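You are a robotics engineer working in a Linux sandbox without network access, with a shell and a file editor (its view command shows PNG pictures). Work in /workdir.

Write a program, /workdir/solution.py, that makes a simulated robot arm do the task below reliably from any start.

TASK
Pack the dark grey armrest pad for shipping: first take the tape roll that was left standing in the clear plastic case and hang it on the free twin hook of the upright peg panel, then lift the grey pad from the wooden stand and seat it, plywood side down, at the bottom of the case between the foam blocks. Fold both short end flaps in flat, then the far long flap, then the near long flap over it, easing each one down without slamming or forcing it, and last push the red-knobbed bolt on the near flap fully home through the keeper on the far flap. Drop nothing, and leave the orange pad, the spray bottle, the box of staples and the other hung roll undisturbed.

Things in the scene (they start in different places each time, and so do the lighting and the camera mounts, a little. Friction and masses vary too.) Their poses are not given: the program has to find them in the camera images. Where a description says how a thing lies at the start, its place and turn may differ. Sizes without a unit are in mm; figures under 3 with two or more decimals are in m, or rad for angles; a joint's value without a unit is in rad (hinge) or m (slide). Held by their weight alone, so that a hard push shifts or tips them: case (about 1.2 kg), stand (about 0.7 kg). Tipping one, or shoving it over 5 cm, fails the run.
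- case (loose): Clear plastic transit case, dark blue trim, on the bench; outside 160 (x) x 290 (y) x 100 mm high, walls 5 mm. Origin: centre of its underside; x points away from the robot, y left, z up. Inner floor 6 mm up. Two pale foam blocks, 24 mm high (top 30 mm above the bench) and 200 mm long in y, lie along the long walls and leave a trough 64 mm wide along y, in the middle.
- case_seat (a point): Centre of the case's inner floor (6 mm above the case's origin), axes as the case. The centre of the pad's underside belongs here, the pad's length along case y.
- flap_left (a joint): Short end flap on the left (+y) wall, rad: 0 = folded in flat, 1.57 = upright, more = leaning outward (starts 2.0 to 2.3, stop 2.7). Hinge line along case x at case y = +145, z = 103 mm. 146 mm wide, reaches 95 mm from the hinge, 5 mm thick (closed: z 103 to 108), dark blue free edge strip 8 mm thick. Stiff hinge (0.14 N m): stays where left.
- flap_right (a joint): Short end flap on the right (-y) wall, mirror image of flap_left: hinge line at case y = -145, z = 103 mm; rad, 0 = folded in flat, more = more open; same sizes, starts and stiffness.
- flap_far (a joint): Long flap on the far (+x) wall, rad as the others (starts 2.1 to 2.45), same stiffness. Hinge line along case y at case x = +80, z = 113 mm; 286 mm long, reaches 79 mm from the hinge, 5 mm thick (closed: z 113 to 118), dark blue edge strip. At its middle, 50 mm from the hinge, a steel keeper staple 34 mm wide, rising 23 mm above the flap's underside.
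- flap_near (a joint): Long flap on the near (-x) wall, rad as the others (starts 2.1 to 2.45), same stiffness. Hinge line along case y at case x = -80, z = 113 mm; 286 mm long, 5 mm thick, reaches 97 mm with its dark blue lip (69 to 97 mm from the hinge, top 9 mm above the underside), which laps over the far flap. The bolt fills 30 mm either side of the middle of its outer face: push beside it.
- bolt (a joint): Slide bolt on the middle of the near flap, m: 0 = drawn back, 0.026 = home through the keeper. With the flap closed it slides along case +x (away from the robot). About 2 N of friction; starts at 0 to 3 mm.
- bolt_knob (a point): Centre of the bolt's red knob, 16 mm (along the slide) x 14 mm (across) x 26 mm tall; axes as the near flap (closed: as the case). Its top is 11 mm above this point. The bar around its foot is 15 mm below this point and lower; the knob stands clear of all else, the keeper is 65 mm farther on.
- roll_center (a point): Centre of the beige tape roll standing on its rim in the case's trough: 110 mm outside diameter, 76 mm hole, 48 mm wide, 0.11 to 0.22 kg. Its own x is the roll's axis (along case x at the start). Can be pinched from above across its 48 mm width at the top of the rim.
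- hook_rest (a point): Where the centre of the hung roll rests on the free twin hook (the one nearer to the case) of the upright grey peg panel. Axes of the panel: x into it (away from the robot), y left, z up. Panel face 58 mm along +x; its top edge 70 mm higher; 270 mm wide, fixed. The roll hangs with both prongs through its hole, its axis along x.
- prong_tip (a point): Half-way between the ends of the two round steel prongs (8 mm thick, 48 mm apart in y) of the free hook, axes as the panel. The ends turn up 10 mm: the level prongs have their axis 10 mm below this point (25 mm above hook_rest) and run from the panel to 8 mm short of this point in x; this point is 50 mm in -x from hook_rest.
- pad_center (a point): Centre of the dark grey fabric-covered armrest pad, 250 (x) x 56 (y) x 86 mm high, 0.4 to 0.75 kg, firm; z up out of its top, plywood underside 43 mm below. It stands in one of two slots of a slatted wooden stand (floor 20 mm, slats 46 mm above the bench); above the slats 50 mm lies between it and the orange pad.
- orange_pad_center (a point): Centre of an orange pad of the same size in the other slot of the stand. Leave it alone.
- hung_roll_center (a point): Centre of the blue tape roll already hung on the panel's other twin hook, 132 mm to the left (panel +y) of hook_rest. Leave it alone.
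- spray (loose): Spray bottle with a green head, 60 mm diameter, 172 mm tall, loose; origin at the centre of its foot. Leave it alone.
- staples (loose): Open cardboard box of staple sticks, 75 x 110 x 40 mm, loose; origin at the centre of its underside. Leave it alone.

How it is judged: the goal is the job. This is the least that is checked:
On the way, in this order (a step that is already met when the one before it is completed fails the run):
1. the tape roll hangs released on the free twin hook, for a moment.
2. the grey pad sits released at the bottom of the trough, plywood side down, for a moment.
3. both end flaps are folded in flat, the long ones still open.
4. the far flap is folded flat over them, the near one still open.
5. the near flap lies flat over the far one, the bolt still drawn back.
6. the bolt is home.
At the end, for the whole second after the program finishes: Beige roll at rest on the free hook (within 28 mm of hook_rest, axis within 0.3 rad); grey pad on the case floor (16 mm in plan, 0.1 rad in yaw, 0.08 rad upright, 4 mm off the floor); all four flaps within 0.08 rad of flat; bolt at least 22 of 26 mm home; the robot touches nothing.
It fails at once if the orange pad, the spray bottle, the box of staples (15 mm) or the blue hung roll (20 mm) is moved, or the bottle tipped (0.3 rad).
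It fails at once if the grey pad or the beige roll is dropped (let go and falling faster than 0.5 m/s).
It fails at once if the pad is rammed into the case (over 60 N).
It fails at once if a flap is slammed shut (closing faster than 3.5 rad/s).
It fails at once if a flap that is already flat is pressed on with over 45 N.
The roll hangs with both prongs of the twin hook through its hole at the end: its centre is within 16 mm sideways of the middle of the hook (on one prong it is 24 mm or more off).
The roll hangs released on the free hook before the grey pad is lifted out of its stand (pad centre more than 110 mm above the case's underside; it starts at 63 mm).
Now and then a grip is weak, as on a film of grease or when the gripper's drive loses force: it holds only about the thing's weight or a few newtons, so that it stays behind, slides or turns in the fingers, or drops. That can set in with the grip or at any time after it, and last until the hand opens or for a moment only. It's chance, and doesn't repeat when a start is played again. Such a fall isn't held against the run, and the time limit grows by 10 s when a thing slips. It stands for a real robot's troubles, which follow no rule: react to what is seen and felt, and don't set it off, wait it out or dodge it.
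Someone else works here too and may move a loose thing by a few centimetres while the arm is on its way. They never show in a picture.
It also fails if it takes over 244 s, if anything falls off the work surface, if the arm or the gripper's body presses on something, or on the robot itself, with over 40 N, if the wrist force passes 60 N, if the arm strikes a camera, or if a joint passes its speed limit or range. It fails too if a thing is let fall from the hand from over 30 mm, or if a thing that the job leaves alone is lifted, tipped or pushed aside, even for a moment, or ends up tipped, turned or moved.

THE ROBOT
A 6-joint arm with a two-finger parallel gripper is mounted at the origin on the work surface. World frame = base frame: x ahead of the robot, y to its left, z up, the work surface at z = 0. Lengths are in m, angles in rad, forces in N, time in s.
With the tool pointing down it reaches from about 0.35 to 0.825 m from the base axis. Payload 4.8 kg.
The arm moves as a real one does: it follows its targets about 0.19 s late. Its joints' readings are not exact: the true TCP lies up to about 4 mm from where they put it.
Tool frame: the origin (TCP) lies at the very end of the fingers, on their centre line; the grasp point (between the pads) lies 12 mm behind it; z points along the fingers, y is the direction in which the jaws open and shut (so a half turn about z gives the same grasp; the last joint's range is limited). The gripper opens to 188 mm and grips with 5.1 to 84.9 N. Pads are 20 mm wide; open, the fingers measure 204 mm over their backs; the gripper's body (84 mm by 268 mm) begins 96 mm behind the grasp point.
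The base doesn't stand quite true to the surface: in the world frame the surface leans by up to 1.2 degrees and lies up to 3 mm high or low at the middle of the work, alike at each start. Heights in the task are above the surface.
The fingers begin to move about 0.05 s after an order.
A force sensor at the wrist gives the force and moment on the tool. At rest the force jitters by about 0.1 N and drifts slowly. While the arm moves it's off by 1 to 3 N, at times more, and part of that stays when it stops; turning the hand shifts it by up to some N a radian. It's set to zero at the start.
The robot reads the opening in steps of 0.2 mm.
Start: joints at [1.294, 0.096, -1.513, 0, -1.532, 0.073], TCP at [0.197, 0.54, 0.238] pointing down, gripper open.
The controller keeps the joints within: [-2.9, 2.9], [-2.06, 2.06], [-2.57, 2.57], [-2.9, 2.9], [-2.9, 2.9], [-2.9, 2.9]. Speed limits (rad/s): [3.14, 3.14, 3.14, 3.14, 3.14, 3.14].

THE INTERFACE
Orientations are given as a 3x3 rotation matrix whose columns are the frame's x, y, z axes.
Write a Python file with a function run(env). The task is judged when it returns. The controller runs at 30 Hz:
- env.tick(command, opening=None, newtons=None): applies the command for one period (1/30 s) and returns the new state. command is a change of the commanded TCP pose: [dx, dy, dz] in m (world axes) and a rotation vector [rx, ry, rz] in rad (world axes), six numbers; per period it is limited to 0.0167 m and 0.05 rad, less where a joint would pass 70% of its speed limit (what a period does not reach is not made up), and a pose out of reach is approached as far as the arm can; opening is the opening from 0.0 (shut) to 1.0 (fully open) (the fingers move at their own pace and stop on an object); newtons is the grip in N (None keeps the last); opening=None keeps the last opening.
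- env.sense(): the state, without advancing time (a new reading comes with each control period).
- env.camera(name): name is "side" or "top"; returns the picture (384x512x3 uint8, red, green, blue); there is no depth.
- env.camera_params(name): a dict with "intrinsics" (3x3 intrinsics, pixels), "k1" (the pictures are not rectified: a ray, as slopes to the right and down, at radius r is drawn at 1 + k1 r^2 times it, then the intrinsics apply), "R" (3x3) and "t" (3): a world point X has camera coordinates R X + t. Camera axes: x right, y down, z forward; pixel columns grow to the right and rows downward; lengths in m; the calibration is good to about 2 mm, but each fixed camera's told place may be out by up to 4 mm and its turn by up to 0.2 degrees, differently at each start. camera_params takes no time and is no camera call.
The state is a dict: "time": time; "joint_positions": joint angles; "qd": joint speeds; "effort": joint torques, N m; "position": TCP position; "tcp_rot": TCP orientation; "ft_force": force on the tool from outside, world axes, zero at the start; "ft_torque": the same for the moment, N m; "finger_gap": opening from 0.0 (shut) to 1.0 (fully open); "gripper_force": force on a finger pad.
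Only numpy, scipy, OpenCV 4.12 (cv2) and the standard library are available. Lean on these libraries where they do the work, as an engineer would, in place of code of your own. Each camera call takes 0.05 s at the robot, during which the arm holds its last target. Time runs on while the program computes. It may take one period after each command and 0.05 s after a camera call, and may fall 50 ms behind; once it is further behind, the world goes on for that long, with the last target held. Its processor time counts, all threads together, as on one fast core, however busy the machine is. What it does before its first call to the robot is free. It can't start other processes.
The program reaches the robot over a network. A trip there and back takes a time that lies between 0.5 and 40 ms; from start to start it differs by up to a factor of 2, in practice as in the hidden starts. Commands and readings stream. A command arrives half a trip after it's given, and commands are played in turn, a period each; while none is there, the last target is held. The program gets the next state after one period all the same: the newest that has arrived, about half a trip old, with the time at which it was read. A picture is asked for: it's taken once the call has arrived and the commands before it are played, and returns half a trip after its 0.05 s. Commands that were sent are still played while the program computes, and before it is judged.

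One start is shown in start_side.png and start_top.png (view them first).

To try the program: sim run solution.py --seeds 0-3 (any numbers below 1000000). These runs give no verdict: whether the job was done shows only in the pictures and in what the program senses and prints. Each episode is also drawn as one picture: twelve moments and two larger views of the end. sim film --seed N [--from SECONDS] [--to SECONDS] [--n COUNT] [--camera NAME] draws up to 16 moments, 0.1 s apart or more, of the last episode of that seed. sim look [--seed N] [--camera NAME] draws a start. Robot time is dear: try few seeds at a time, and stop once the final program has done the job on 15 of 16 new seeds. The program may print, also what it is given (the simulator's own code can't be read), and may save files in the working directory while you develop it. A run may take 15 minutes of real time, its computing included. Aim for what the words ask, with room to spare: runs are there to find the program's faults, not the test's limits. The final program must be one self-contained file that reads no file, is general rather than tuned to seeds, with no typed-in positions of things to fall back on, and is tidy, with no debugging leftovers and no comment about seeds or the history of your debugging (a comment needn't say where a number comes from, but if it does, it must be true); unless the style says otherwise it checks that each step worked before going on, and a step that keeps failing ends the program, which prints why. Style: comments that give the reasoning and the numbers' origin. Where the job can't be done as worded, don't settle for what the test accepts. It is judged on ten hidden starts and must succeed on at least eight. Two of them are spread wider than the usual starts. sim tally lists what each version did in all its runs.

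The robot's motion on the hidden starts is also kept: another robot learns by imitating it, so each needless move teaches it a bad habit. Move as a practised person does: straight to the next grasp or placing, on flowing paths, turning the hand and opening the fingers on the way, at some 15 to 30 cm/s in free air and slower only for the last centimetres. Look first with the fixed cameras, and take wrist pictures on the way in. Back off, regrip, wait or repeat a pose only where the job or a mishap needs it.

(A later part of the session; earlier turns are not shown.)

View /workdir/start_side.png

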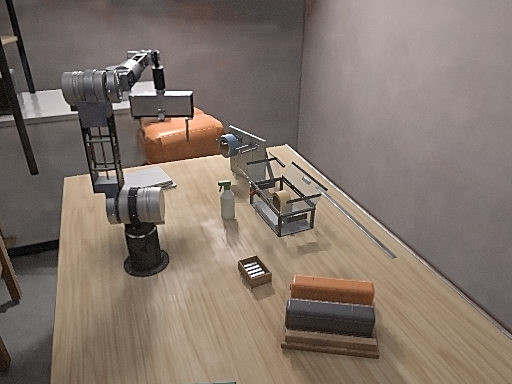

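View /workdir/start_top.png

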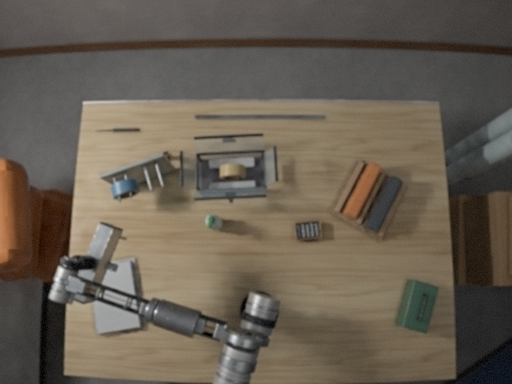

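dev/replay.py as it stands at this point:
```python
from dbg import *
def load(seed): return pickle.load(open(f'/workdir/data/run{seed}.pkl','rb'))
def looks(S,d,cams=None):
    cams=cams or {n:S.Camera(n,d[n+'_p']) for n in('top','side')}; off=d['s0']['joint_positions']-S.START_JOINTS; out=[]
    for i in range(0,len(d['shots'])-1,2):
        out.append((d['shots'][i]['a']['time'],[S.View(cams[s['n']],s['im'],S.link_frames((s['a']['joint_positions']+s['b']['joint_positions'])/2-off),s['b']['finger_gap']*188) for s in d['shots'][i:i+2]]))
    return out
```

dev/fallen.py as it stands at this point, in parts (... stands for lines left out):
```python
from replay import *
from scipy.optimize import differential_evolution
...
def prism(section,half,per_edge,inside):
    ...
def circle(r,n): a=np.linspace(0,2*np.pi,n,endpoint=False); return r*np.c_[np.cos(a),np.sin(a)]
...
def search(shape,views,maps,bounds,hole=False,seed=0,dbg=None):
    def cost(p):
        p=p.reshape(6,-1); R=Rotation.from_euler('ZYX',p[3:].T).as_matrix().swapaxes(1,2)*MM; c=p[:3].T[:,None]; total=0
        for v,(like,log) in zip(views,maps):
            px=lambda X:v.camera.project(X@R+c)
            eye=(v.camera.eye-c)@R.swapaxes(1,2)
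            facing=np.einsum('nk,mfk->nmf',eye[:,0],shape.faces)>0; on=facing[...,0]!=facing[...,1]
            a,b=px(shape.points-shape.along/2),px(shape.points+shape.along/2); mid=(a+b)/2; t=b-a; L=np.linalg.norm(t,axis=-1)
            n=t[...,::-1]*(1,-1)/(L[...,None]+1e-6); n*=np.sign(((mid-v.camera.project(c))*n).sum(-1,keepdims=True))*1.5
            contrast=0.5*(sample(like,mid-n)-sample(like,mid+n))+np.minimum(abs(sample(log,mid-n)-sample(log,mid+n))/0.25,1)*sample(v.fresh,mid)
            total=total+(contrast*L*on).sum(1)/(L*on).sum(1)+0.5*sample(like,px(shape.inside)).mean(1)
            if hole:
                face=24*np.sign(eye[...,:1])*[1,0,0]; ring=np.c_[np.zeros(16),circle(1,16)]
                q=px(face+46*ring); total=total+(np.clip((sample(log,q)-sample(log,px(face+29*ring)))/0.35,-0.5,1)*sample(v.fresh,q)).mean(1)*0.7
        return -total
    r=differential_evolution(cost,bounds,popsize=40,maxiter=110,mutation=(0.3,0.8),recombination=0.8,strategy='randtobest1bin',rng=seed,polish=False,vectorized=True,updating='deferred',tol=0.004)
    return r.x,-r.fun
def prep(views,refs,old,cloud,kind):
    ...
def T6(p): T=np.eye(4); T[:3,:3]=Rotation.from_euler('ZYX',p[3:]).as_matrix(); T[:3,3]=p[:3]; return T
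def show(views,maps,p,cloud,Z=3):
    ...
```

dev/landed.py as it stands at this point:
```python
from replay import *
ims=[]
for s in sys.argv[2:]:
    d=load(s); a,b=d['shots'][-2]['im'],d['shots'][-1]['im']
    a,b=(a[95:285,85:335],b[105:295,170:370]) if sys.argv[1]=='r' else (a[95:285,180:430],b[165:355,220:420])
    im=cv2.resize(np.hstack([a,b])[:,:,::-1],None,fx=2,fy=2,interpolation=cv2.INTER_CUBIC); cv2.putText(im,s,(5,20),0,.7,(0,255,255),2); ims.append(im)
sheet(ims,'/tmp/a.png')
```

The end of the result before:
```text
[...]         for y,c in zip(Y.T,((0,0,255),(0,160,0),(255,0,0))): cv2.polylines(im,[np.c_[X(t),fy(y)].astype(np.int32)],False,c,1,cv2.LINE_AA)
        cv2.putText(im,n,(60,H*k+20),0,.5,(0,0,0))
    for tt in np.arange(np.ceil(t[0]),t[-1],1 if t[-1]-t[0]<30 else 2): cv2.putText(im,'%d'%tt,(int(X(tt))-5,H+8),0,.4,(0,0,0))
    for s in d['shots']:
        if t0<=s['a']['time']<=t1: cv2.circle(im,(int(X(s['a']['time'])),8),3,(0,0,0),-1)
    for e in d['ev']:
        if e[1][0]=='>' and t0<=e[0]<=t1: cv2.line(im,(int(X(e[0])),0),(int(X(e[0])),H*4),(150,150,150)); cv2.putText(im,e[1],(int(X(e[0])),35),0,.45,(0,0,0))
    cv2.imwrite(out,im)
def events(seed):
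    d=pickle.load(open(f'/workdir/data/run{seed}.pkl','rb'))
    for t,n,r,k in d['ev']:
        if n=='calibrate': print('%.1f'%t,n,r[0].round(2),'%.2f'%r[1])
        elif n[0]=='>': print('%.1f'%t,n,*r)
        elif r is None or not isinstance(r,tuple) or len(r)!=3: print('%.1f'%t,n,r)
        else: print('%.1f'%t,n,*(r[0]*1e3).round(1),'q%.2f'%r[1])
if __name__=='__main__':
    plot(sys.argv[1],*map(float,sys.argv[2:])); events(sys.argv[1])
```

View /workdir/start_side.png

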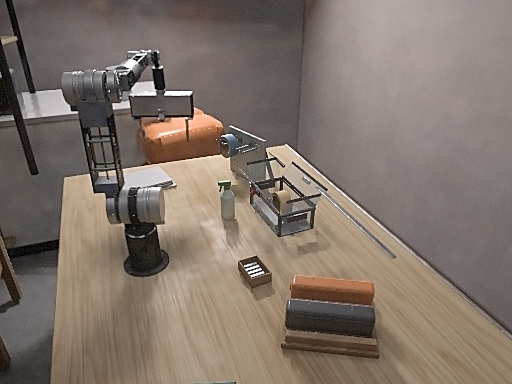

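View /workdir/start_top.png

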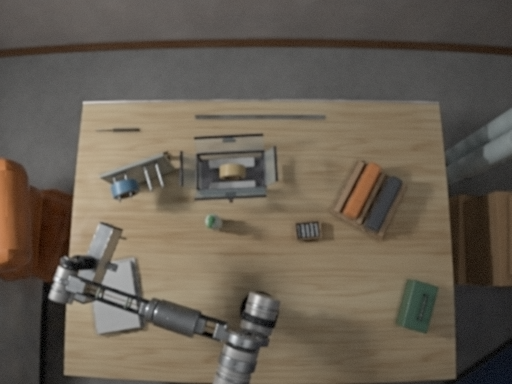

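```bash
cd /workdir && cat dev/dbg.py dev/slips.py; cat > dev/fallen2.py <<'E'
from replay import *
from scipy.optimize import differential_evolution
S=module('/workdir/solution.py'); from scipy.spatial.transform import Rotation
MM=1e-3; row,grid,sample,place,within,drum,ROLL=S.row,S.grid,S.sample,S.place,S.within,S.drum,S.ROLL

def likeness(views, before, stood):
    ring = drum(1, 0)[:36:2]
    axis, along = np.array([1.0, 0, 0]), np.cross((1, 0, 0), ring)
    # Edge pieces: middle, half extent, and the two faces that meet there.
    pieces = [(55 * n + 24 * s * axis, 9.6 * t, n, s * axis) for n, t in zip(ring, along) for s in (-1, 1)]
    pieces += [(55 * n + 12 * s * axis, 12 * axis, n - 0.176 * t, n + 0.176 * t) for n, t in zip(ring, along) for s in (-1, 1)]
    middle, half, *faces = map(np.array, zip(*pieces))
    inside = drum(42, 15)[::4]
    maps = []
    for view, old in zip(views, before):
        change = np.maximum(abs(view.log - old.log) / 0.25, abs(view.warm - old.warm) / 0.4)
        change = np.maximum(np.clip(cv2.GaussianBlur(change, (0, 0), 1) * 1.5 - 0.4, 0, 1), old.hidden)
        cv2.fillConvexPoly(change, cv2.convexHull(view.camera.project(place(stood, ROLL * 1.1)).astype(np.int32)), 1)
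        beige = np.clip((view.warm - 0.3) / 0.5, 0, 1) * np.clip((2.3 - view.warm) / 0.4, 0, 1)
        maps.append((view.camera, view.cue(beige * (0.3 + 0.7 * change) - 0.3, 0.7), cv2.GaussianBlur(view.log, (0, 0), 0.7), view.cue(cv2.dilate(change, np.ones((5, 5))), 0.7)))
    def cost(p):
        p = p.reshape(5, -1).T
        R, centre, score = Rotation.from_euler("ZY", p[:, 3:]).as_matrix().swapaxes(1, 2) * MM, p[:, None, :3], 0
        for camera, beige, log, fresh in maps:
            def pixels(points): return camera.project(points @ R + centre)
            eye = (camera.eye - centre) @ R.swapaxes(1, 2)
            a, b = pixels(middle - half), pixels(middle + half)
            at, length = (a + b) / 2, np.linalg.norm(b - a, axis=-1)
            out = (b - a)[..., ::-1] * (1.5, -1.5) / (length[..., None] + 1e-6)
            out *= np.sign(((at - camera.project(centre)) * out).sum(-1, keepdims=True))
            length *= (eye * faces[0]).sum(-1) * (eye * faces[1]).sum(-1) < 0
            edge = (sample(beige, at - out) - sample(beige, at + out)) / 2 + sample(fresh, at) * np.minimum(abs(sample(log, at - out) - sample(log, at + out)) / 0.25, 1)
            face, hole = (pixels(24 * np.sign(eye) * axis + radius * ring) for radius in (46, 29))
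            darker = np.clip((sample(log, face) - sample(log, hole)) / 0.35, -0.5, 1) * sample(fresh, face)
            score = score + np.average(edge, 1, length) + 0.5 * sample(beige, pixels(inside)).mean(1) + 0.7 * darker.mean(1)
        return -score
    return cost
def search(cost,centre,extent,seed=0):
    r=differential_evolution(cost,list(zip(np.subtract(centre,extent),np.add(centre,extent))),popsize=60,maxiter=60,mutation=(0.3,0.8),recombination=0.8,strategy='randtobest1bin',rng=seed,polish=False,vectorized=True,updating='deferred',tol=0.004)
    return r.x,-r.fun
from fallen import show
if __name__=='__main__':
  ims=[]
  for s in range(100,112):
    d=load(s); L=looks(S,d); ks=[e[3] for e in d['ev'] if e[1]=='calibrate']
    [S.calibrate(v,.6) for v in L[0][1]]; [S.calibrate(v,.25) for v in L[ks[2]//2-1][1]]
    last=lambda n:[e for e in d['ev'] if e[1]==n][-1][2][0]
    old=S.upright(last('beige roll')); hook=last('hook'); case=last('case'); vs=L[-1][1]
    cost=likeness(vs,L[0][1],old); H=np.pi/2
    for seed in (0,1):
      t=time.time(); res=[search(cost,c,e,seed) for c,e in [((*hook[:4],0),(.012,.008,.004,.15,.15)),((.5,.2,.024,0,H),(.3,.45,0,0,0)),((.5,.2,.055,0,0),(.3,.45,0,H,0)),((*case[:2],.1,0,0),(.09,.15,.06,H,H))]]
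      k=int(np.argmax([r[1] for r in res])); p=res[k][0]
      print(s,np.round([r[1] for r in res],2),k,(p[:3]*1e3).round(),p[3:].round(2),'%.1fs'%(time.time()-t))
    ims.append(show(vs,[0,0],np.r_[p,0],ROLL)); cv2.putText(ims[-1],str(s),(5,15),0,.5,(0,255,255),1)
  sheet(ims,'/tmp/a.png',3)
E
cd dev && python3 fallen2.py
```

```text
import sys,time,pickle,glob,importlib.util; sys.path.insert(0,'/workdir/dev')
import numpy as np, cv2
np.set_printoptions(suppress=True,linewidth=190,precision=3)
def module(path):
    sp=importlib.util.spec_from_file_location('S',path); m=importlib.util.module_from_spec(sp); sp.loader.exec_module(m); return m
def hook(S):
    """record the last search of every mark"""
    rec={}; orig=S.locate; ofit=S.fit
    def locate(view,mark,T,shift,reach):
        out=orig(view,mark,T,shift,reach); key=(id(view),mark.part,mark.channel,tuple(mark.a[0].round()) if len(mark.a)<2 or np.allclose(np.diff(mark.b-mark.a,axis=0),0,atol=1e-6) else 'outline',reach)
        rec[key]=(view,mark,T,np.array(shift),*out); return out
    S.locate=locate; return rec
def last(rec): return {k:v for k,v in rec.items() if k[-1]==1.5}
def draw(S,rec,view,Z=4,size=(110,90)):
    R=[x for x in last(rec).values() if x[0] is view]
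    if not R: return np.zeros((size[1]*Z,size[0]*Z,3),np.uint8)
    P=[view.camera.project(S.place(x[2],np.array([x[1].a,x[1].b])))+x[3] for x in R]
    allp=np.vstack([p[0] for p in P]); c=((allp.min(0)+allp.max(0))/2).astype(int); w,h=size; lo=c-[w//2,h//2]
    img=(view.picture*(1-0.25*view.hidden[...,None]*np.array([0,1,1]))).astype(np.uint8)
    im=cv2.warpAffine(np.ascontiguousarray(img[:,:,::-1]),np.array([[Z,0,-lo[0]*Z],[0,Z,-lo[1]*Z]],float),(w*Z,h*Z),flags=cv2.INTER_CUBIC)
    f=lambda q:tuple(((q-lo)*Z).round().astype(int).tolist())
    for x,(A,B) in zip(R,P):
        for a,b,n,o,ww in zip(A,B,x[4],x[5],x[6]):
            cv2.line(im,f(a),f(b),(0,255,0),1,cv2.LINE_AA)
            if ww>0: cv2.circle(im,f((a+b)/2+n*o),2,(0,0,255) if ww>0.5 else (255,0,255),-1)
    return im
def resid(rec,acc,tag=''):
    for k,(v,m,T,sh,n,off,w,seen) in last(rec).items():
        if w.sum()>1.5: acc.setdefault((tag,v.camera.name,k[1],k[2],str(np.array(k[3])),m.kind),[]).append((np.median(off[w>0.1]) if (w>0.1).any() else 0,w[seen].mean()))
def report(acc,n=4):
    for k in sorted(acc):
        a=np.array(acc[k])
        if len(a)>=n: print(*k,len(a),'med %.2f mad %.2f sd %.2f w %.2f'%(np.median(a[:,0]),1.48*np.median(abs(a[:,0]-np.median(a[:,0]))),a[:,0].std(),a[:,1].mean()))
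def sheet(ims,path,cols=2):
    ims=list(ims)
    while len(ims)%cols: ims.append(0*ims[0])
    cv2.imwrite(path,np.vstack([np.hstack(ims[i:i+cols]) for i in range(0,len(ims),cols)]))
def static(S,s):
    d=pickle.load(open(f'/workdir/data/s{s}.pkl','rb')); L=S.link_frames(S.START_JOINTS)
    return [S.View(S.Camera(n,d[n+'_p']),d[n][0],L,188) for n in('top','side')]
from dbg import *
for s in sys.argv[1:]:
    d=pickle.load(open(f'/workdir/data/run{s}.pkl','rb')); L=d['log']; t=np.array([l['time'] for l in L]); sq=np.array([l['gripper_force'] for l in L]); g=np.array([l['finger_gap']*188 for l in L]); o=np.array([1 if l['o'] is None else l['o'] for l in L])
    on=np.flatnonzero((sq[1:]>20)&(sq[:-1]<=20)&(g[1:]>10))+1; last=-1
    for i in on:
        if i<=last: continue
        j=i
        while j+1<len(L) and o[j+1]==0 and g[j+1]>g[i]-5: j+=1
        last=j; w=np.flatnonzero(sq[i+1:j+1]<56)+i+1
        txt=''
        if len(w): txt='WEAK from +%.2f to +%.2f at z=%.0f'%(t[w[0]]-t[i],t[w[-1]]-t[i],1e3*(L[w[0]]['position'][2]-L[i]['position'][2]))+' sq '+str(sq[w[0]-1:w[0]+12].round())+' fz '+str(np.round([l['ft_force'][2] for l in L[w[0]-1:w[0]+12]]))
        print(s,'grip %.0f at %.1f for %.1f sq0 %.0f'%(g[i+1],t[i],t[j]-t[i],sq[i+1]),'lost' if g[min(j+1,len(g)-1)]<g[i]-5 else '',txt)
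100 [-0.02  2.98  2.08  1.75] 1 [275. 112.  24.] [0.   1.57] 2.8s
100 [-0.02  2.98  2.07  1.76] 1 [275. 112.  24.] [0.   1.57] 2.6s
101 [0.31 1.78 3.51 3.66] 3 [591.  51.  68.] [-0.01  0.03] 1.6s
101 [0.31 1.78 3.51 3.66] 3 [591.  51.  68.] [-0.01  0.03] 1.7s
102 [-0.02  2.98  1.91  1.57] 1 [308. 321.  24.] [0.   1.57] 2.3s
102 [-0.02  2.98  1.91  1.58] 1 [308. 322.  24.] [0.   1.57] 2.3s
103 [-0.01  1.92  1.59  1.62] 1 [221. 382.  24.] [0.   1.57] 2.8s
103 [-0.01  1.93  1.84  1.71] 1 [222. 382.  24.] [0.   1.57] 2.6s
104 [3.07 1.53 1.94 1.9 ] 0 [463. 351. 170.] [0.24 0.06] 2.1s
104 [3.07 1.53 1.95 2.01] 0 [463. 350. 170.] [0.24 0.06] 2.0s
105 [0.16 2.7  2.26 1.6 ] 1 [395. 364.  24.] [0.   1.57] 2.4s
105 [0.16 2.71 2.26 1.61] 1 [395. 364.  24.] [0.   1.57] 2.1s
106 [3.5  1.56 1.99 1.74] 0 [573. 318. 174.] [0.13 0.08] 1.7s
106 [3.5  1.56 1.99 1.65] 0 [573. 319. 174.] [0.13 0.09] 1.8s
107 [0.59 1.8  2.18 2.9 ] 3 [570.   8. 108.] [-0.18 -0.56] 1.7s
107 [0.59 1.85 2.18 2.98] 3 [585.  -1.  56.] [ 0.39 -0.72] 1.7s
108 [0.38 2.08 2.55 3.19] 3 [589. -29.  65.] [ 0.02 -0.47] 2.0s
108 [0.37 2.08 2.55 3.19] 3 [590. -29.  65.] [ 0.02 -0.48] 1.5s
109 [-0.1   2.41  2.01  1.37] 1 [439. 277.  24.] [0.   1.57] 1.8s
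109 [-0.1   2.41  2.    1.59] 1 [439. 277.  24.] [0.   1.57] 1.8s
110 [0.23 1.84 2.3  3.22] 3 [ 521. -105.   64.] [ 0.05 -0.72] 1.4s
110 [0.23 1.84 2.3  3.21] 3 [ 521. -104.   64.] [ 0.06 -0.72] 1.6s
111 [0.29 2.14 2.3  2.1 ] 2 [217. 274.  55.] [-1.56  0.  ] 2.1s
111 [0.28 2.14 2.34 2.1 ] 2 [219. 276.  55.] [1.48 0.  ] 2.0s
```

View /tmp/a.png

```bash
cd /workdir/dev && python3 slips.py 0 1 2 3 4 5 6 15 17 21 $(seq 100 123) | grep WEAK
```

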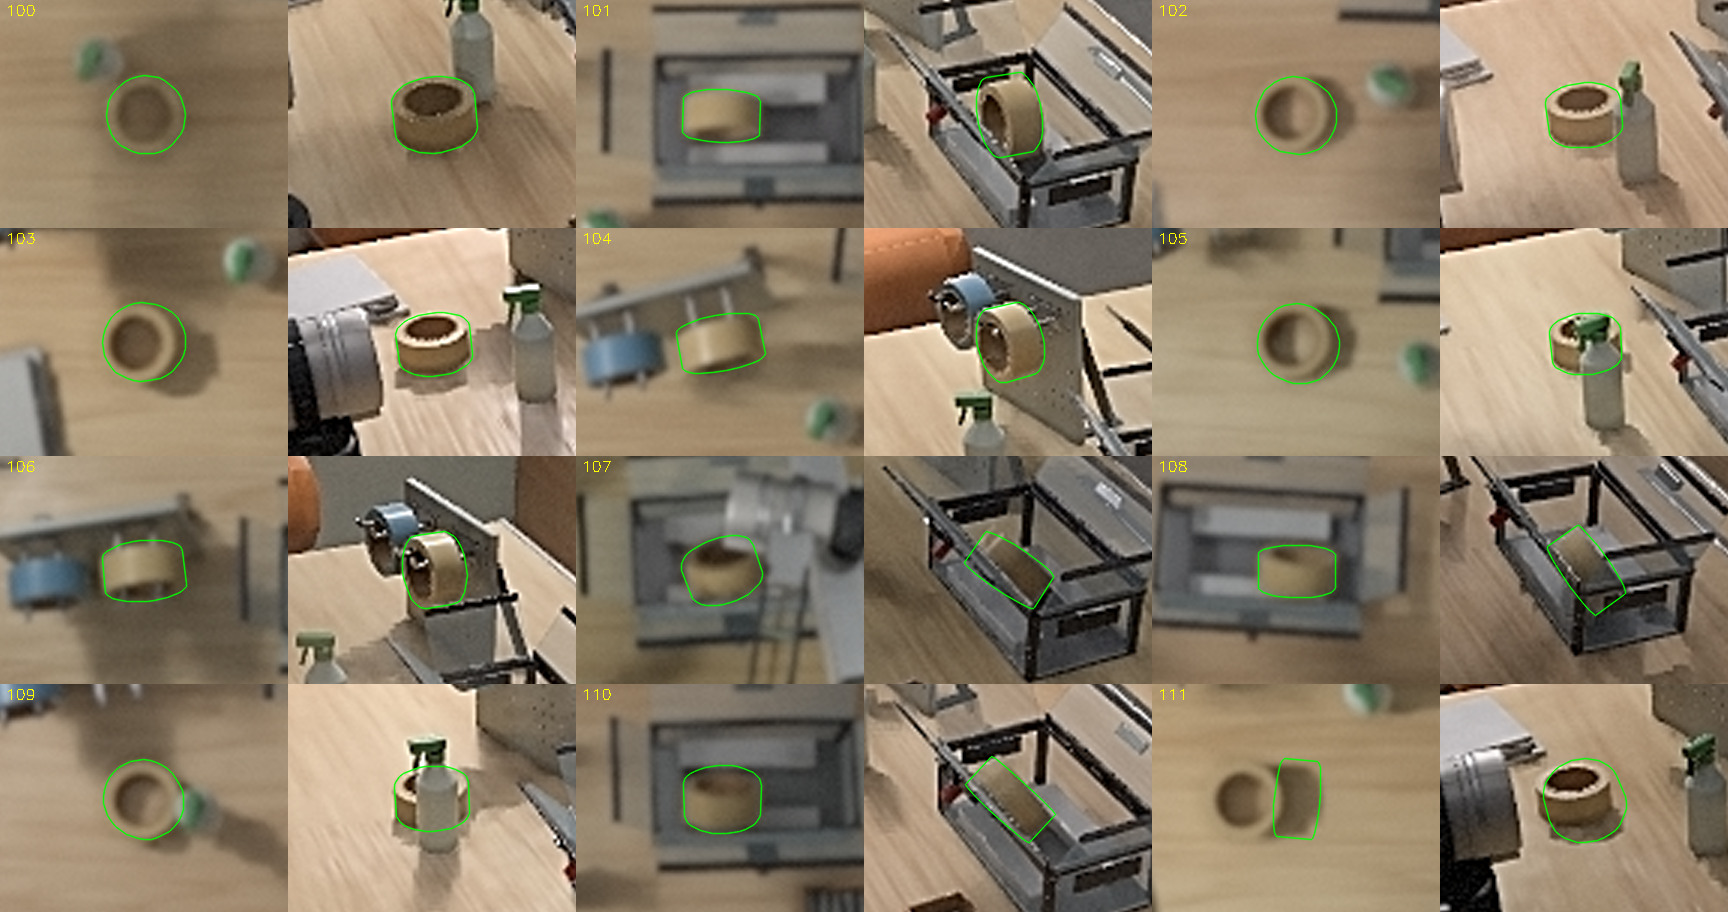

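```text
0 grip 56 at 16.8 for 9.3 sq0 60  WEAK from +0.63 to +0.63 at z=36 sq [60. 44. 60. 60. 60. 60. 60. 60. 60. 60. 60. 60. 60.] fz [-6. -5. -6. -8. -8. -8. -8. -7. -7. -6. -6. -7. -7.]
3 grip 56 at 19.9 for 6.0 sq0 60  WEAK from +0.60 to +0.63 at z=37 sq [60. 39. 35. 60. 60. 60. 60. 60. 60. 60. 60. 60. 60.] fz [-5. -4. -3. -5. -6. -5. -6. -5. -6. -6. -6. -6. -5.]
17 grip 56 at 17.1 for 0.6 sq0 60 lost WEAK from +0.20 to +0.63 at z=-0 sq [60. 43. 33. 31. 31. 31. 31. 31. 31. 31. 31. 31. 31.] fz [ 2.  1.  1.  1.  1.  1.  0. -3. -6. -6. -5. -4. -3.]
17 grip 56 at 20.1 for 9.8 sq0 60  WEAK from +4.94 to +4.97 at z=30 sq [60. 34. 30. 60. 60. 60. 60. 60. 60. 60. 60. 60. 60.] fz [-4. -4. -3. -8. -4. -4. -4. -4. -4. -4. -4. -4. -4.]
100 grip 47 at 5.5 for 3.2 sq0 60 lost WEAK from +2.83 to +3.17 at z=241 sq [60.  0.  0.  0.  0.  0.  0.  0.  0.  0.  0.  0.  0.] fz [-2.  0. -0.  0.  0.  1.  1. -0. -0.  1.  2.  1.  0.]
101 grip 47 at 5.5 for 0.6 sq0 60 lost WEAK from +0.20 to +0.57 at z=-0 sq [60. 34. 11.  6.  5.  5.  5.  5.  5.  5.  5.  5.  1.] fz [ 0. -1. -2. -1.  0.  0. -0. -2. -3. -3. -2. -0. -0.]
102 grip 47 at 5.4 for 2.8 sq0 60 lost WEAK from +2.50 to +2.83 at z=235 sq [60.  0.  0.  0.  0.  0.  0.  0.  0.  0.  0.  0.  0.] fz [-1. -1.  0.  1. -1.  0.  0.  1. -0.  0.  0.  0. -0.]
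103 grip 47 at 6.0 for 4.6 sq0 60 lost WEAK from +4.30 to +4.63 at z=159 sq [60.  0.  0.  0.  0.  0.  0.  0.  0.  0.  0.  0.  0.] fz [-2. -1. -0. -0. -1. -1. -0. -0. -1. -1. -1.  0. -0.]
104 grip 47 at 5.6 for 4.4 sq0 60 lost WEAK from +4.07 to +4.40 at z=144 sq [60.  0.  0.  0.  0.  0.  1.  4.  1.  4. 10.  7.  8.] fz [-2. -0.  1.  0.  0.  0.  1.  5.  4.  6. 17.  9. 17.]
105 grip 47 at 5.5 for 3.9 sq0 60 lost WEAK from +3.60 to +3.93 at z=144 sq [60.  0.  0.  0.  0.  0.  0.  0.  0.  0.  0.  0.  0.] fz [-1. -0. -1. -1. -0. -1.  0.  0. -0.  0.  0. -0. -0.]
106 grip 47 at 5.7 for 4.6 sq0 60 lost WEAK from +4.27 to +4.60 at z=143 sq [60.  0.  0.  0.  0.  0.  0.  0.  0.  0.  0.  0.  0.] fz [-1. -0.  0.  0. -0.  1.  1.  0.  0.  0.  1. -0. -0.]
107 grip 47 at 5.9 for 2.6 sq0 60 lost WEAK from +2.27 to +2.60 at z=241 sq [60.  0.  0.  0.  0.  0.  0.  0.  0.  0.  0.  0.  0.] fz [-2.  0. -0. -0. -0. -0. -0.  1. -1. -0.  0.  1.  0.]
108 grip 47 at 5.8 for 1.5 sq0 60 lost WEAK from +1.17 to +1.50 at z=162 sq [60.  0.  0.  0.  0.  0.  0.  0.  0.  0.  0.  0.  0.] fz [-2. -1.  0.  0.  0.  0.  1.  0.  2.  1. -1.  1.  2.]
109 grip 47 at 6.2 for 3.7 sq0 60 lost WEAK from +3.33 to +3.67 at z=212 sq [60.  0.  0.  0.  0.  0.  0.  0.  0.  0.  0.  0.  0.] fz [-1. -1. -0. -0.  0. -0. -0.  1.  0.  0. -1. -0. -1.]
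110 grip 47 at 5.9 for 1.2 sq0 60 lost WEAK from +0.87 to +1.20 at z=91 sq [60.  0.  0.  0.  0.  0.  0.  0.  0.  0.  0.  0.  0.] fz [-3.  0. -0. -1. -1.  0.  1.  1.  1.  0.  0. -1. -1.]
111 grip 47 at 5.9 for 4.3 sq0 60 lost WEAK from +3.97 to +4.30 at z=168 sq [60.  0.  0.  0.  0.  0.  0.  0.  0.  0.  0.  0.  0.] fz [-1. -0.  0. -0. -1. -0. -0. -0.  1.  1.  1. -1. -1.]
112 grip 56 at 17.4 for 4.0 sq0 60 lost WEAK from +3.78 to +3.98 at z=160 sq [60.  0.  0.  0.  0.  0.  0.  0.  0.  0.  0.  0.  0.] fz [-8.  0.  3.  3.  1. -0.  0.  0.  0.  0.  0. -0. -3.]
113 grip 56 at 17.0 for 4.2 sq0 60 lost WEAK from +0.20 to +4.16 at z=-0 sq [60. 54. 53. 52. 52. 52. 52. 52. 52. 52. 60. 60. 60.] fz [ 3.  2.  2.  2.  2.  2.  1. -3. -7. -8. -9. -7. -6.]
114 grip 56 at 18.7 for 2.3 sq0 60 lost WEAK from +2.00 to +2.33 at z=211 sq [60.  0.  0.  0.  0.  0.  0.  0.  0.  0.  0.  0.  0.] fz [-5. -0.  1.  1.  0. -0. -1. -1.  1.  0.  1.  0. -1.]
115 grip 56 at 17.6 for 1.4 sq0 60 lost WEAK from +1.03 to +1.37 at z=128 sq [60.  0.  0.  0.  0.  0.  0.  0.  0.  0.  0.  0.  0.] fz [-5. -1.  1.  1.  1.  0.  0.  1.  1.  0.  1.  1.  1.]
116 grip 56 at 16.9 for 2.4 sq0 60 lost WEAK from +2.03 to +2.37 at z=211 sq [60.  0.  0.  0.  0.  0.  0.  0.  0.  0.  0.  0.  0.] fz [-6. -1. -0.  0.  0. -0.  1.  1.  0. -0.  1.  1. -1.]
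117 grip 56 at 17.6 for 0.5 sq0 60 lost WEAK from +0.17 to +0.53 at z=-0 sq [60. 45. 22. 18. 17. 17. 17. 17. 17. 17. 17. 17. 17.] fz [ 1.  1.  0.  0.  0.  0.  0.  0. -2. -4. -4. -3. -4.]
118 grip 56 at 17.6 for 2.9 sq0 60 lost WEAK from +2.60 to +2.93 at z=212 sq [60.  0.  0.  0.  0.  0.  0.  0.  0.  0.  0.  0.  0.] fz [-7. -1. -0.  1.  1.  1.  0. -1. -0.  1.  1.  0. -0.]
119 grip 56 at 18.1 for 3.8 sq0 60 lost WEAK from +3.50 to +3.83 at z=153 sq [60.  0.  0.  0.  0.  0.  0.  0.  0.  0.  0.  0.  0.] fz [-4. -0.  1. -0. -1. -1. -0.  0.  0.  0.  1.  1.  1.]
120 grip 56 at 17.9 for 3.9 sq0 60 lost WEAK from +3.65 to +3.92 at z=162 sq [60.  0.  0.  0.  0.  0.  0.  0.  0.  0.  0.  0.  0.] fz [-8. -1.  2.  2. -0. -1. -0. -0.  0.  0.  1. -0. -0.]
121 grip 56 at 18.4 for 2.7 sq0 60 lost WEAK from +2.40 to +2.73 at z=210 sq [60.  0.  0.  0.  0.  0.  0.  0.  0.  0.  0.  0.  0.] fz [-7. -1. -1.  0.  0. -1. -1. -1. -1. -0.  0.  1. -1.]
122 grip 56 at 16.4 for 1.6 sq0 60 lost WEAK from +1.23 to +1.57 at z=175 sq [60.  0.  0.  0.  0.  0.  0.  0.  0.  0.  0.  0.  0.] fz [-5. -0.  1.  1.  1.  0.  0. -0.  1.  1.  1. -0.  0.]
123 grip 56 at 17.8 for 2.0 sq0 60 lost WEAK from +1.63 to +1.97 at z=211 sq [60.  0.  0.  0.  0.  0.  0.  0.  0.  0.  0.  0.  0.] fz [-6. -1. -0.  1.  1. -0. -1.  0. -0. -0.  0. -0. -1.]
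```

```bash
cd /workdir/dev && cat > t_seated.py <<'E'
from replay import *
S=module('/workdir/solution.py'); rec=hook(S); ims=[]
for s in [0,1,3,4,5,6,15,17,21]+list(range(112,124)):
    d=load(s); L=looks(S,d); ks=[e[3] for e in d['ev'] if e[1]=='calibrate']
    [S.calibrate(v,.6) for v in L[0][1]]; [S.calibrate(v,.25) for v in L[ks[2]//2-1][1]]
    case=[e for e in d['ev'] if e[1]=='case'][-1][2][0]
    f=[e for e in d['ev'] if e[1]=='>fold']
    if s<100 and not f: continue
    vs=L[f[0][3]//2][1] if s<100 else L[-1][1]
    out=[]
    for z in (49,73):
        rec.clear()
        r=S.fit(S.GREY_PAD.parts,S.pad_marks,np.r_[S.place(S.upright(case),(0,0,z)),case[3]+np.pi/2],[.004,.01,1e-4,.02],vs,(3,2,1.5))
        out.append('%s q%.2f'%(S.within(S.upright(case),r.p[:3]).round(),r.quality))
        if z==49: ims.append(np.hstack([draw(S,rec,v,2,(120,100)) for v in vs])); cv2.putText(ims[-1],str(s),(5,15),0,.5,(0,255,255),1)
    print(s,*out)
sheet(ims,'/tmp/a.png',4)
print('moves')
for s in [0,1,2,3,4,5,6,15,17,21]+list(range(100,124)):
    d=load(s); L=looks(S,d); o=[]
    for n in('case','grey pad'):
        P=np.array([e[2][0][:2] for e in d['ev'] if e[1]==n and e[2][1]>0.5])
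        o.append((np.ptp(P,axis=0).max()*1e3).round() if len(P) else None)
    b=[S.find_spot(L[k][1],lambda view: np.clip(view.green - 0.04, 0, 0.1),160,(0.42,0.15),(0.2,0.3)) for k in (0,2,-1)]
    print(s,o,[((x[0]-b[0][0])[:2]*1e3).round() for x in b[1:]],np.round([x[1] for x in b],3))
E
python3 t_seated.py
```

View /tmp/a.png

```text
0 [ 1.  9. 49.] q0.39 [-6.  7. 73.] q0.38
1 [ 2.  2. 49.] q0.43 [-7.  6. 73.] q0.23
Traceback (most recent call last):
  File "/workdir/dev/t_seated.py", line 6, in <module>
    case=[e for e in d['ev'] if e[1]=='case'][-1][2][0]
         ~~~~~~~~~~~~~~~~~~~~~~~~~~~~~~~~~~~~^^^^
IndexError: list index out of range
```

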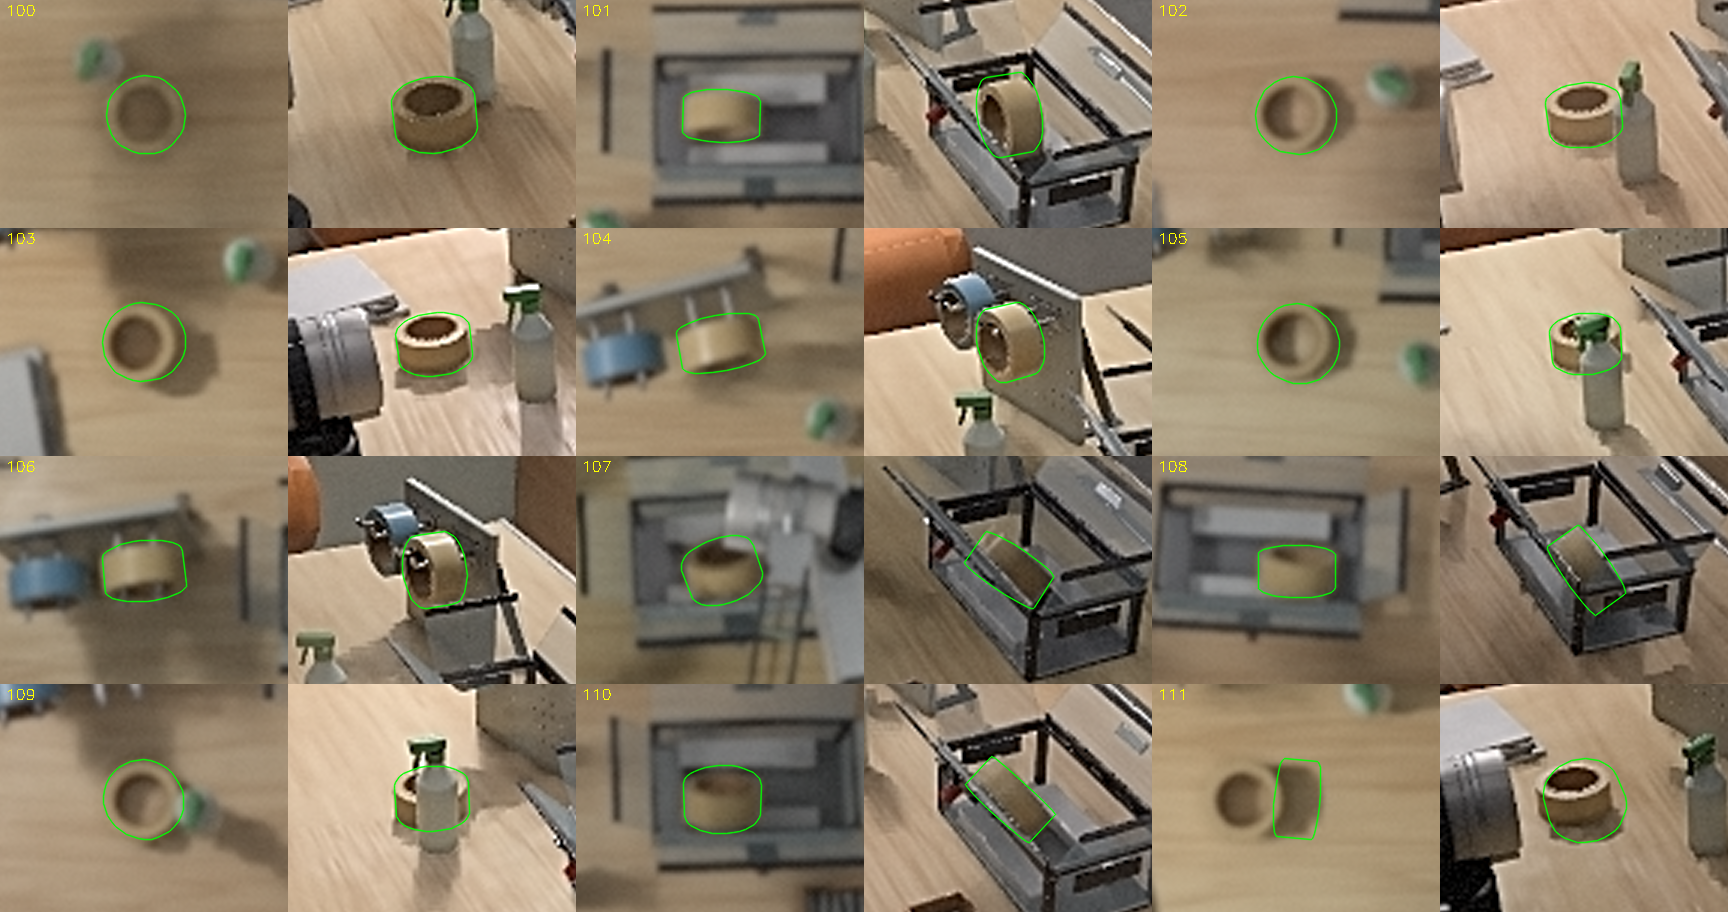

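```bash
cd /workdir/dev && sed -i 's/0,1,3,4,5/0,1,5/; s/0,1,2,3,4,5/0,1,2,5/' t_seated.py && python3 t_seated.py
```

View /tmp/a.png

```text
0 [ 1.  9. 49.] q0.39 [-6.  7. 73.] q0.38
1 [ 2.  2. 49.] q0.43 [-7.  6. 73.] q0.23
5 [ 5. -7. 49.] q0.33 [ -3. -17.  73.] q0.40
6 [  4. -14.  49.] q0.54 [-6. 14. 73.] q0.38
15 [ 2.  0. 49.] q0.34 [-5. -3. 73.] q0.42
17 [ 4. -2. 49.] q0.40 [ 1. -0. 73.] q0.18
21 [ 3. -7. 49.] q0.50 [-5. -7. 73.] q0.26
112 [12.  6. 49.] q0.37 [ 3.  5. 73.] q0.36
113 [ 17. -15.  49.] q0.48 [ 3. 17. 73.] q0.32
114 [-4. -3. 49.] q0.36 [-10.   3.  73.] q0.27
115 [ -7. -10.  49.] q0.30 [-3. 12. 73.] q0.07
116 [-2. 12. 49.] q0.19 [-9. 15. 73.] q0.34
117 [ 0. 21. 49.] q0.29 [-9. 20. 73.] q0.34
118 [ 6.  6. 49.] q0.28 [-8.  5. 73.] q0.30
119 [ -2. -14.  49.] q0.43 [-7. 11. 73.] q0.27
120 [17.  8. 49.] q0.27 [  8. -16.  73.] q0.41
121 [-2. -3. 49.] q0.12 [ 1.  2. 73.] q0.13
122 [-6.  3. 49.] q0.25 [-13.   7.  73.] q0.22
123 [ 0.  8. 49.] q0.29 [-9. 12. 73.] q0.36
moves
0 [np.float64(2.0), np.float64(3.0)] [array([2., 0.]), array([2., 0.])] [0.155 0.144 0.146]
1 [np.float64(3.0), np.float64(2.0)] [array([2., 0.]), array([0., 0.])] [0.106 0.105 0.104]
2 [np.float64(3.0), np.float64(0.0)] [array([0., 0.]), array([0., 0.])] [0.118 0.108 0.122]
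5 [np.float64(5.0), np.float64(2.0)] [array([0., 0.]), array([ 0., -2.])] [0.142 0.14  0.141]
6 [np.float64(5.0), np.float64(1.0)] [array([0., 0.]), array([0., 0.])] [0.143 0.139 0.143]
15 [np.float64(4.0), np.float64(1.0)] [array([0., 0.]), array([0., 0.])] [0.124 0.118 0.122]
17 [np.float64(4.0), np.float64(2.0)] [array([4., 0.]), array([4., 0.])] [0.129 0.134 0.134]
21 [np.float64(4.0), np.float64(2.0)] [array([0., 0.]), array([0., 0.])] [0.095 0.094 0.094]
100 [np.float64(2.0), None] [array([-4.,  2.]), array([0., 2.])] [0.113 0.132 0.13 ]
101 [np.float64(2.0), None] [array([2., 4.]), array([2., 4.])] [0.097 0.099 0.094]
102 [np.float64(3.0), None] [array([2., 8.]), array([-2.,  0.])] [0.063 0.046 0.061]
103 [np.float64(2.0), None] [array([0., 0.]), array([0., 0.])] [0.161 0.159 0.163]
104 [np.float64(1.0), None] [array([0., 0.]), array([0., 0.])] [0.126 0.127 0.131]
105 [np.float64(2.0), None] [array([2., 0.]), array([0., 0.])] [0.137 0.14  0.137]
106 [np.float64(3.0), None] [array([0., 0.]), array([0., 0.])] [0.07  0.069 0.068]
107 [np.float64(3.0), None] [array([0., 0.]), array([0., 0.])] [0.156 0.158 0.158]
108 [np.float64(1.0), None] [array([0., 0.]), array([0., 0.])] [0.117 0.111 0.12 ]
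109 [np.float64(2.0), None] [array([0., 0.]), array([-6.,  0.])] [0.118 0.119 0.101]
110 [np.float64(3.0), None] [array([0., 0.]), array([0., 0.])] [0.108 0.11  0.115]
111 [np.float64(3.0), None] [array([ 0., -2.]), array([2., 0.])] [0.129 0.136 0.132]
112 [np.float64(2.0), np.float64(1.0)] [array([0., 0.]), array([0., 0.])] [0.138 0.14  0.137]
113 [np.float64(3.0), np.float64(2.0)] [array([2., 0.]), array([2., 0.])] [0.127 0.126 0.134]
114 [np.float64(2.0), np.float64(2.0)] [array([0., 0.]), array([2., 2.])] [0.141 0.144 0.075]
115 [np.float64(2.0), np.float64(1.0)] [array([0., 0.]), array([-2.,  2.])] [0.122 0.122 0.057]
116 [np.float64(2.0), np.float64(1.0)] [array([0., 0.]), array([  8., -12.])] [0.112 0.113 0.094]
117 [np.float64(1.0), np.float64(1.0)] [array([-4., -2.]), array([-2.,  0.])] [0.105 0.105 0.093]
118 [np.float64(5.0), np.float64(4.0)] [array([2., 0.]), array([0., 0.])] [0.155 0.151 0.153]
119 [np.float64(2.0), np.float64(3.0)] [array([ 0., -2.]), array([ 0., -2.])] [0.154 0.161 0.16 ]
120 [np.float64(2.0), np.float64(2.0)] [array([0., 0.]), array([0., 0.])] [0.13  0.134 0.133]
121 [np.float64(3.0), np.float64(2.0)] [array([0., 0.]), array([4., 4.])] [0.13  0.141 0.096]
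122 [np.float64(10.0), np.float64(2.0)] [array([-4.,  0.]), array([ 0., -2.])] [0.11  0.105 0.106]
123 [np.float64(3.0), np.float64(2.0)] [array([0., 0.]), array([-4.,  4.])] [0.128 0.13  0.053]
```

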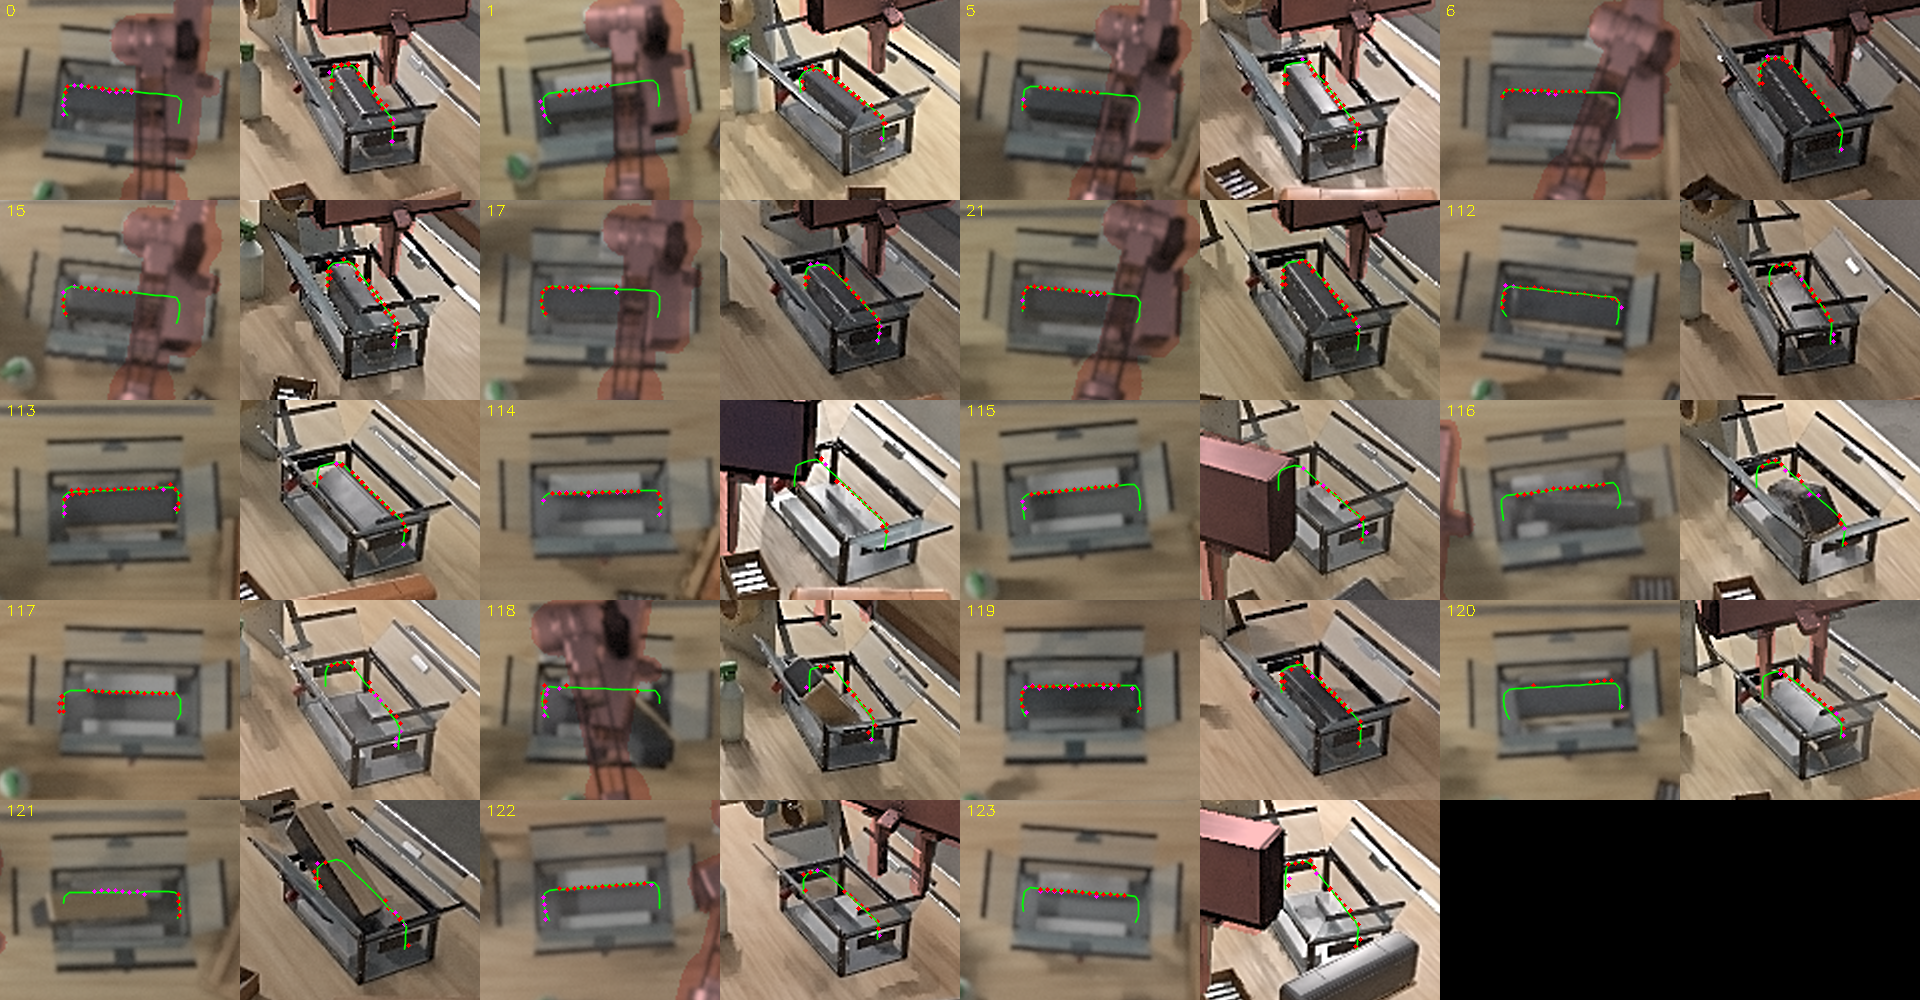

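```bash
cd /workdir/dev && cat > t_seated.py <<'E'
from replay import *
S=module('/workdir/solution.py'); row,grid=S.row,S.grid
for s in [0,1,5,6,15,17,21]+list(range(112,124)):
    d=load(s); L=looks(S,d); ks=[e[3] for e in d['ev'] if e[1]=='calibrate']
    [S.calibrate(v,.6) for v in L[0][1]]; [S.calibrate(v,.25) for v in L[ks[2]//2-1][1]]
    case=S.upright([e for e in d['ev'] if e[1]=='case'][-1][2][0])
    f=[e for e in d['ev'] if e[1]=='>fold']
    v=(L[f[0][3]//2][1] if s<100 else L[-1][1])[0]
    ref=L[[e for e in d['ev'] if e[1]=='grey pad'][-1][3]//2-1][1][0]
    o=[]
    for xs,z in (((-15,0,15),90),((58,64),30),((-48,-42),30),((-34,-28),30)):
        P=grid(xs,row(-85,85,8)); px=v.camera.project(S.place(case,np.c_[P,np.full(len(P),z)])); ok=S.sample(v.hidden,px)==0
        o.append('%.2f/%.2f w%+.2f'%(np.median(S.sample(v.light,px)[ok]),np.median(S.sample(ref.light,px)),np.median((S.sample(v.warm,px)-S.sample(ref.warm,px))[ok])) if ok.any() else '-')
    print(s,' | '.join(o),S.within(case,v.camera.eye).round())
E
python3 t_seated.py
```

```text
0 0.58/0.73 w-0.10 | 0.87/1.16 w+0.00 | 0.90/0.99 w+0.04 | 0.63/0.77 w+0.16 [-391. -114. 1726.]
1 0.62/0.62 w-0.03 | 1.23/1.28 w+0.01 | 0.66/1.08 w+0.02 | 0.54/0.96 w+0.16 [-383.  -26. 1749.]
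5 0.58/0.68 w-0.13 | 1.00/0.99 w+0.01 | 0.78/1.20 w+0.01 | 0.44/0.93 w+0.13 [-384.   60. 1741.]
6 0.65/0.75 w-0.00 | 0.83/1.20 w+0.03 | 1.11/1.21 w+0.01 | 0.74/0.92 w+0.12 [-330.  137. 1741.]
15 0.67/0.77 w-0.10 | 1.08/1.08 w+0.00 | 0.85/1.24 w+0.05 | 0.58/1.01 w+0.17 [-398.    7. 1752.]
17 0.64/0.80 w-0.09 | 1.00/1.24 w+0.01 | 0.89/1.00 w+0.02 | 0.69/0.85 w+0.11 [-362.    6. 1739.]
21 0.59/0.73 w-0.09 | 1.04/1.10 w+0.00 | 1.02/1.07 w+0.02 | 0.65/0.82 w+0.16 [-421.   95. 1735.]
112 0.61/0.68 w-0.13 | 0.60/1.13 w+0.06 | 0.94/1.07 w+0.23 | 1.05/0.80 w+0.54 [-365. -105. 1738.]
113 0.64/0.66 w-0.10 | 0.74/1.08 w+0.06 | 0.95/1.05 w+0.21 | 0.95/0.76 w+0.51 [-406.   93. 1753.]
114 0.67/0.66 w+0.00 | 1.21/1.21 w-0.00 | 1.17/1.18 w-0.00 | 0.95/0.95 w-0.00 [-357.  162. 1724.]
115 0.73/0.75 w+0.00 | 1.23/1.24 w+0.00 | 1.23/1.25 w+0.00 | 0.89/0.89 w+0.00 [-421.   15. 1723.]
116 0.68/0.72 w+0.00 | 1.05/1.06 w-0.00 | 0.58/1.18 w+0.05 | 0.63/0.96 w+0.01 [-349.  116. 1723.]
117 0.75/0.76 w-0.00 | 1.16/1.17 w-0.00 | 1.20/1.21 w-0.00 | 0.90/0.90 w-0.00 [-341.   88. 1737.]
118 0.68/0.70 w+0.05 | 1.15/1.14 w+0.02 | 0.74/1.14 w+0.00 | 0.50/0.75 w+0.01 [-400. -132. 1742.]
119 0.48/0.81 w-0.06 | 0.93/1.23 w+0.01 | 0.83/1.00 w+0.00 | 0.65/0.79 w+0.06 [-373.   -5. 1726.]
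120 0.62/0.84 w-0.07 | 0.59/1.24 w+0.01 | 0.98/1.22 w+0.07 | 0.92/0.93 w+0.43 [-412.  -24. 1751.]
121 0.78/0.68 w+0.89 | 0.84/0.98 w+0.11 | 0.86/0.91 w+0.00 | 0.64/0.75 w+0.09 [-423.  156. 1743.]
122 0.83/0.84 w-0.00 | 1.24/1.25 w-0.00 | 1.26/1.26 w+0.00 | 0.91/0.92 w+0.00 [-398.  -61. 1760.]
123 0.77/0.77 w+0.00 | 1.04/1.05 w-0.00 | 1.23/1.24 w+0.00 | 1.01/1.02 w+0.00 [-390.   42. 1757.]
```

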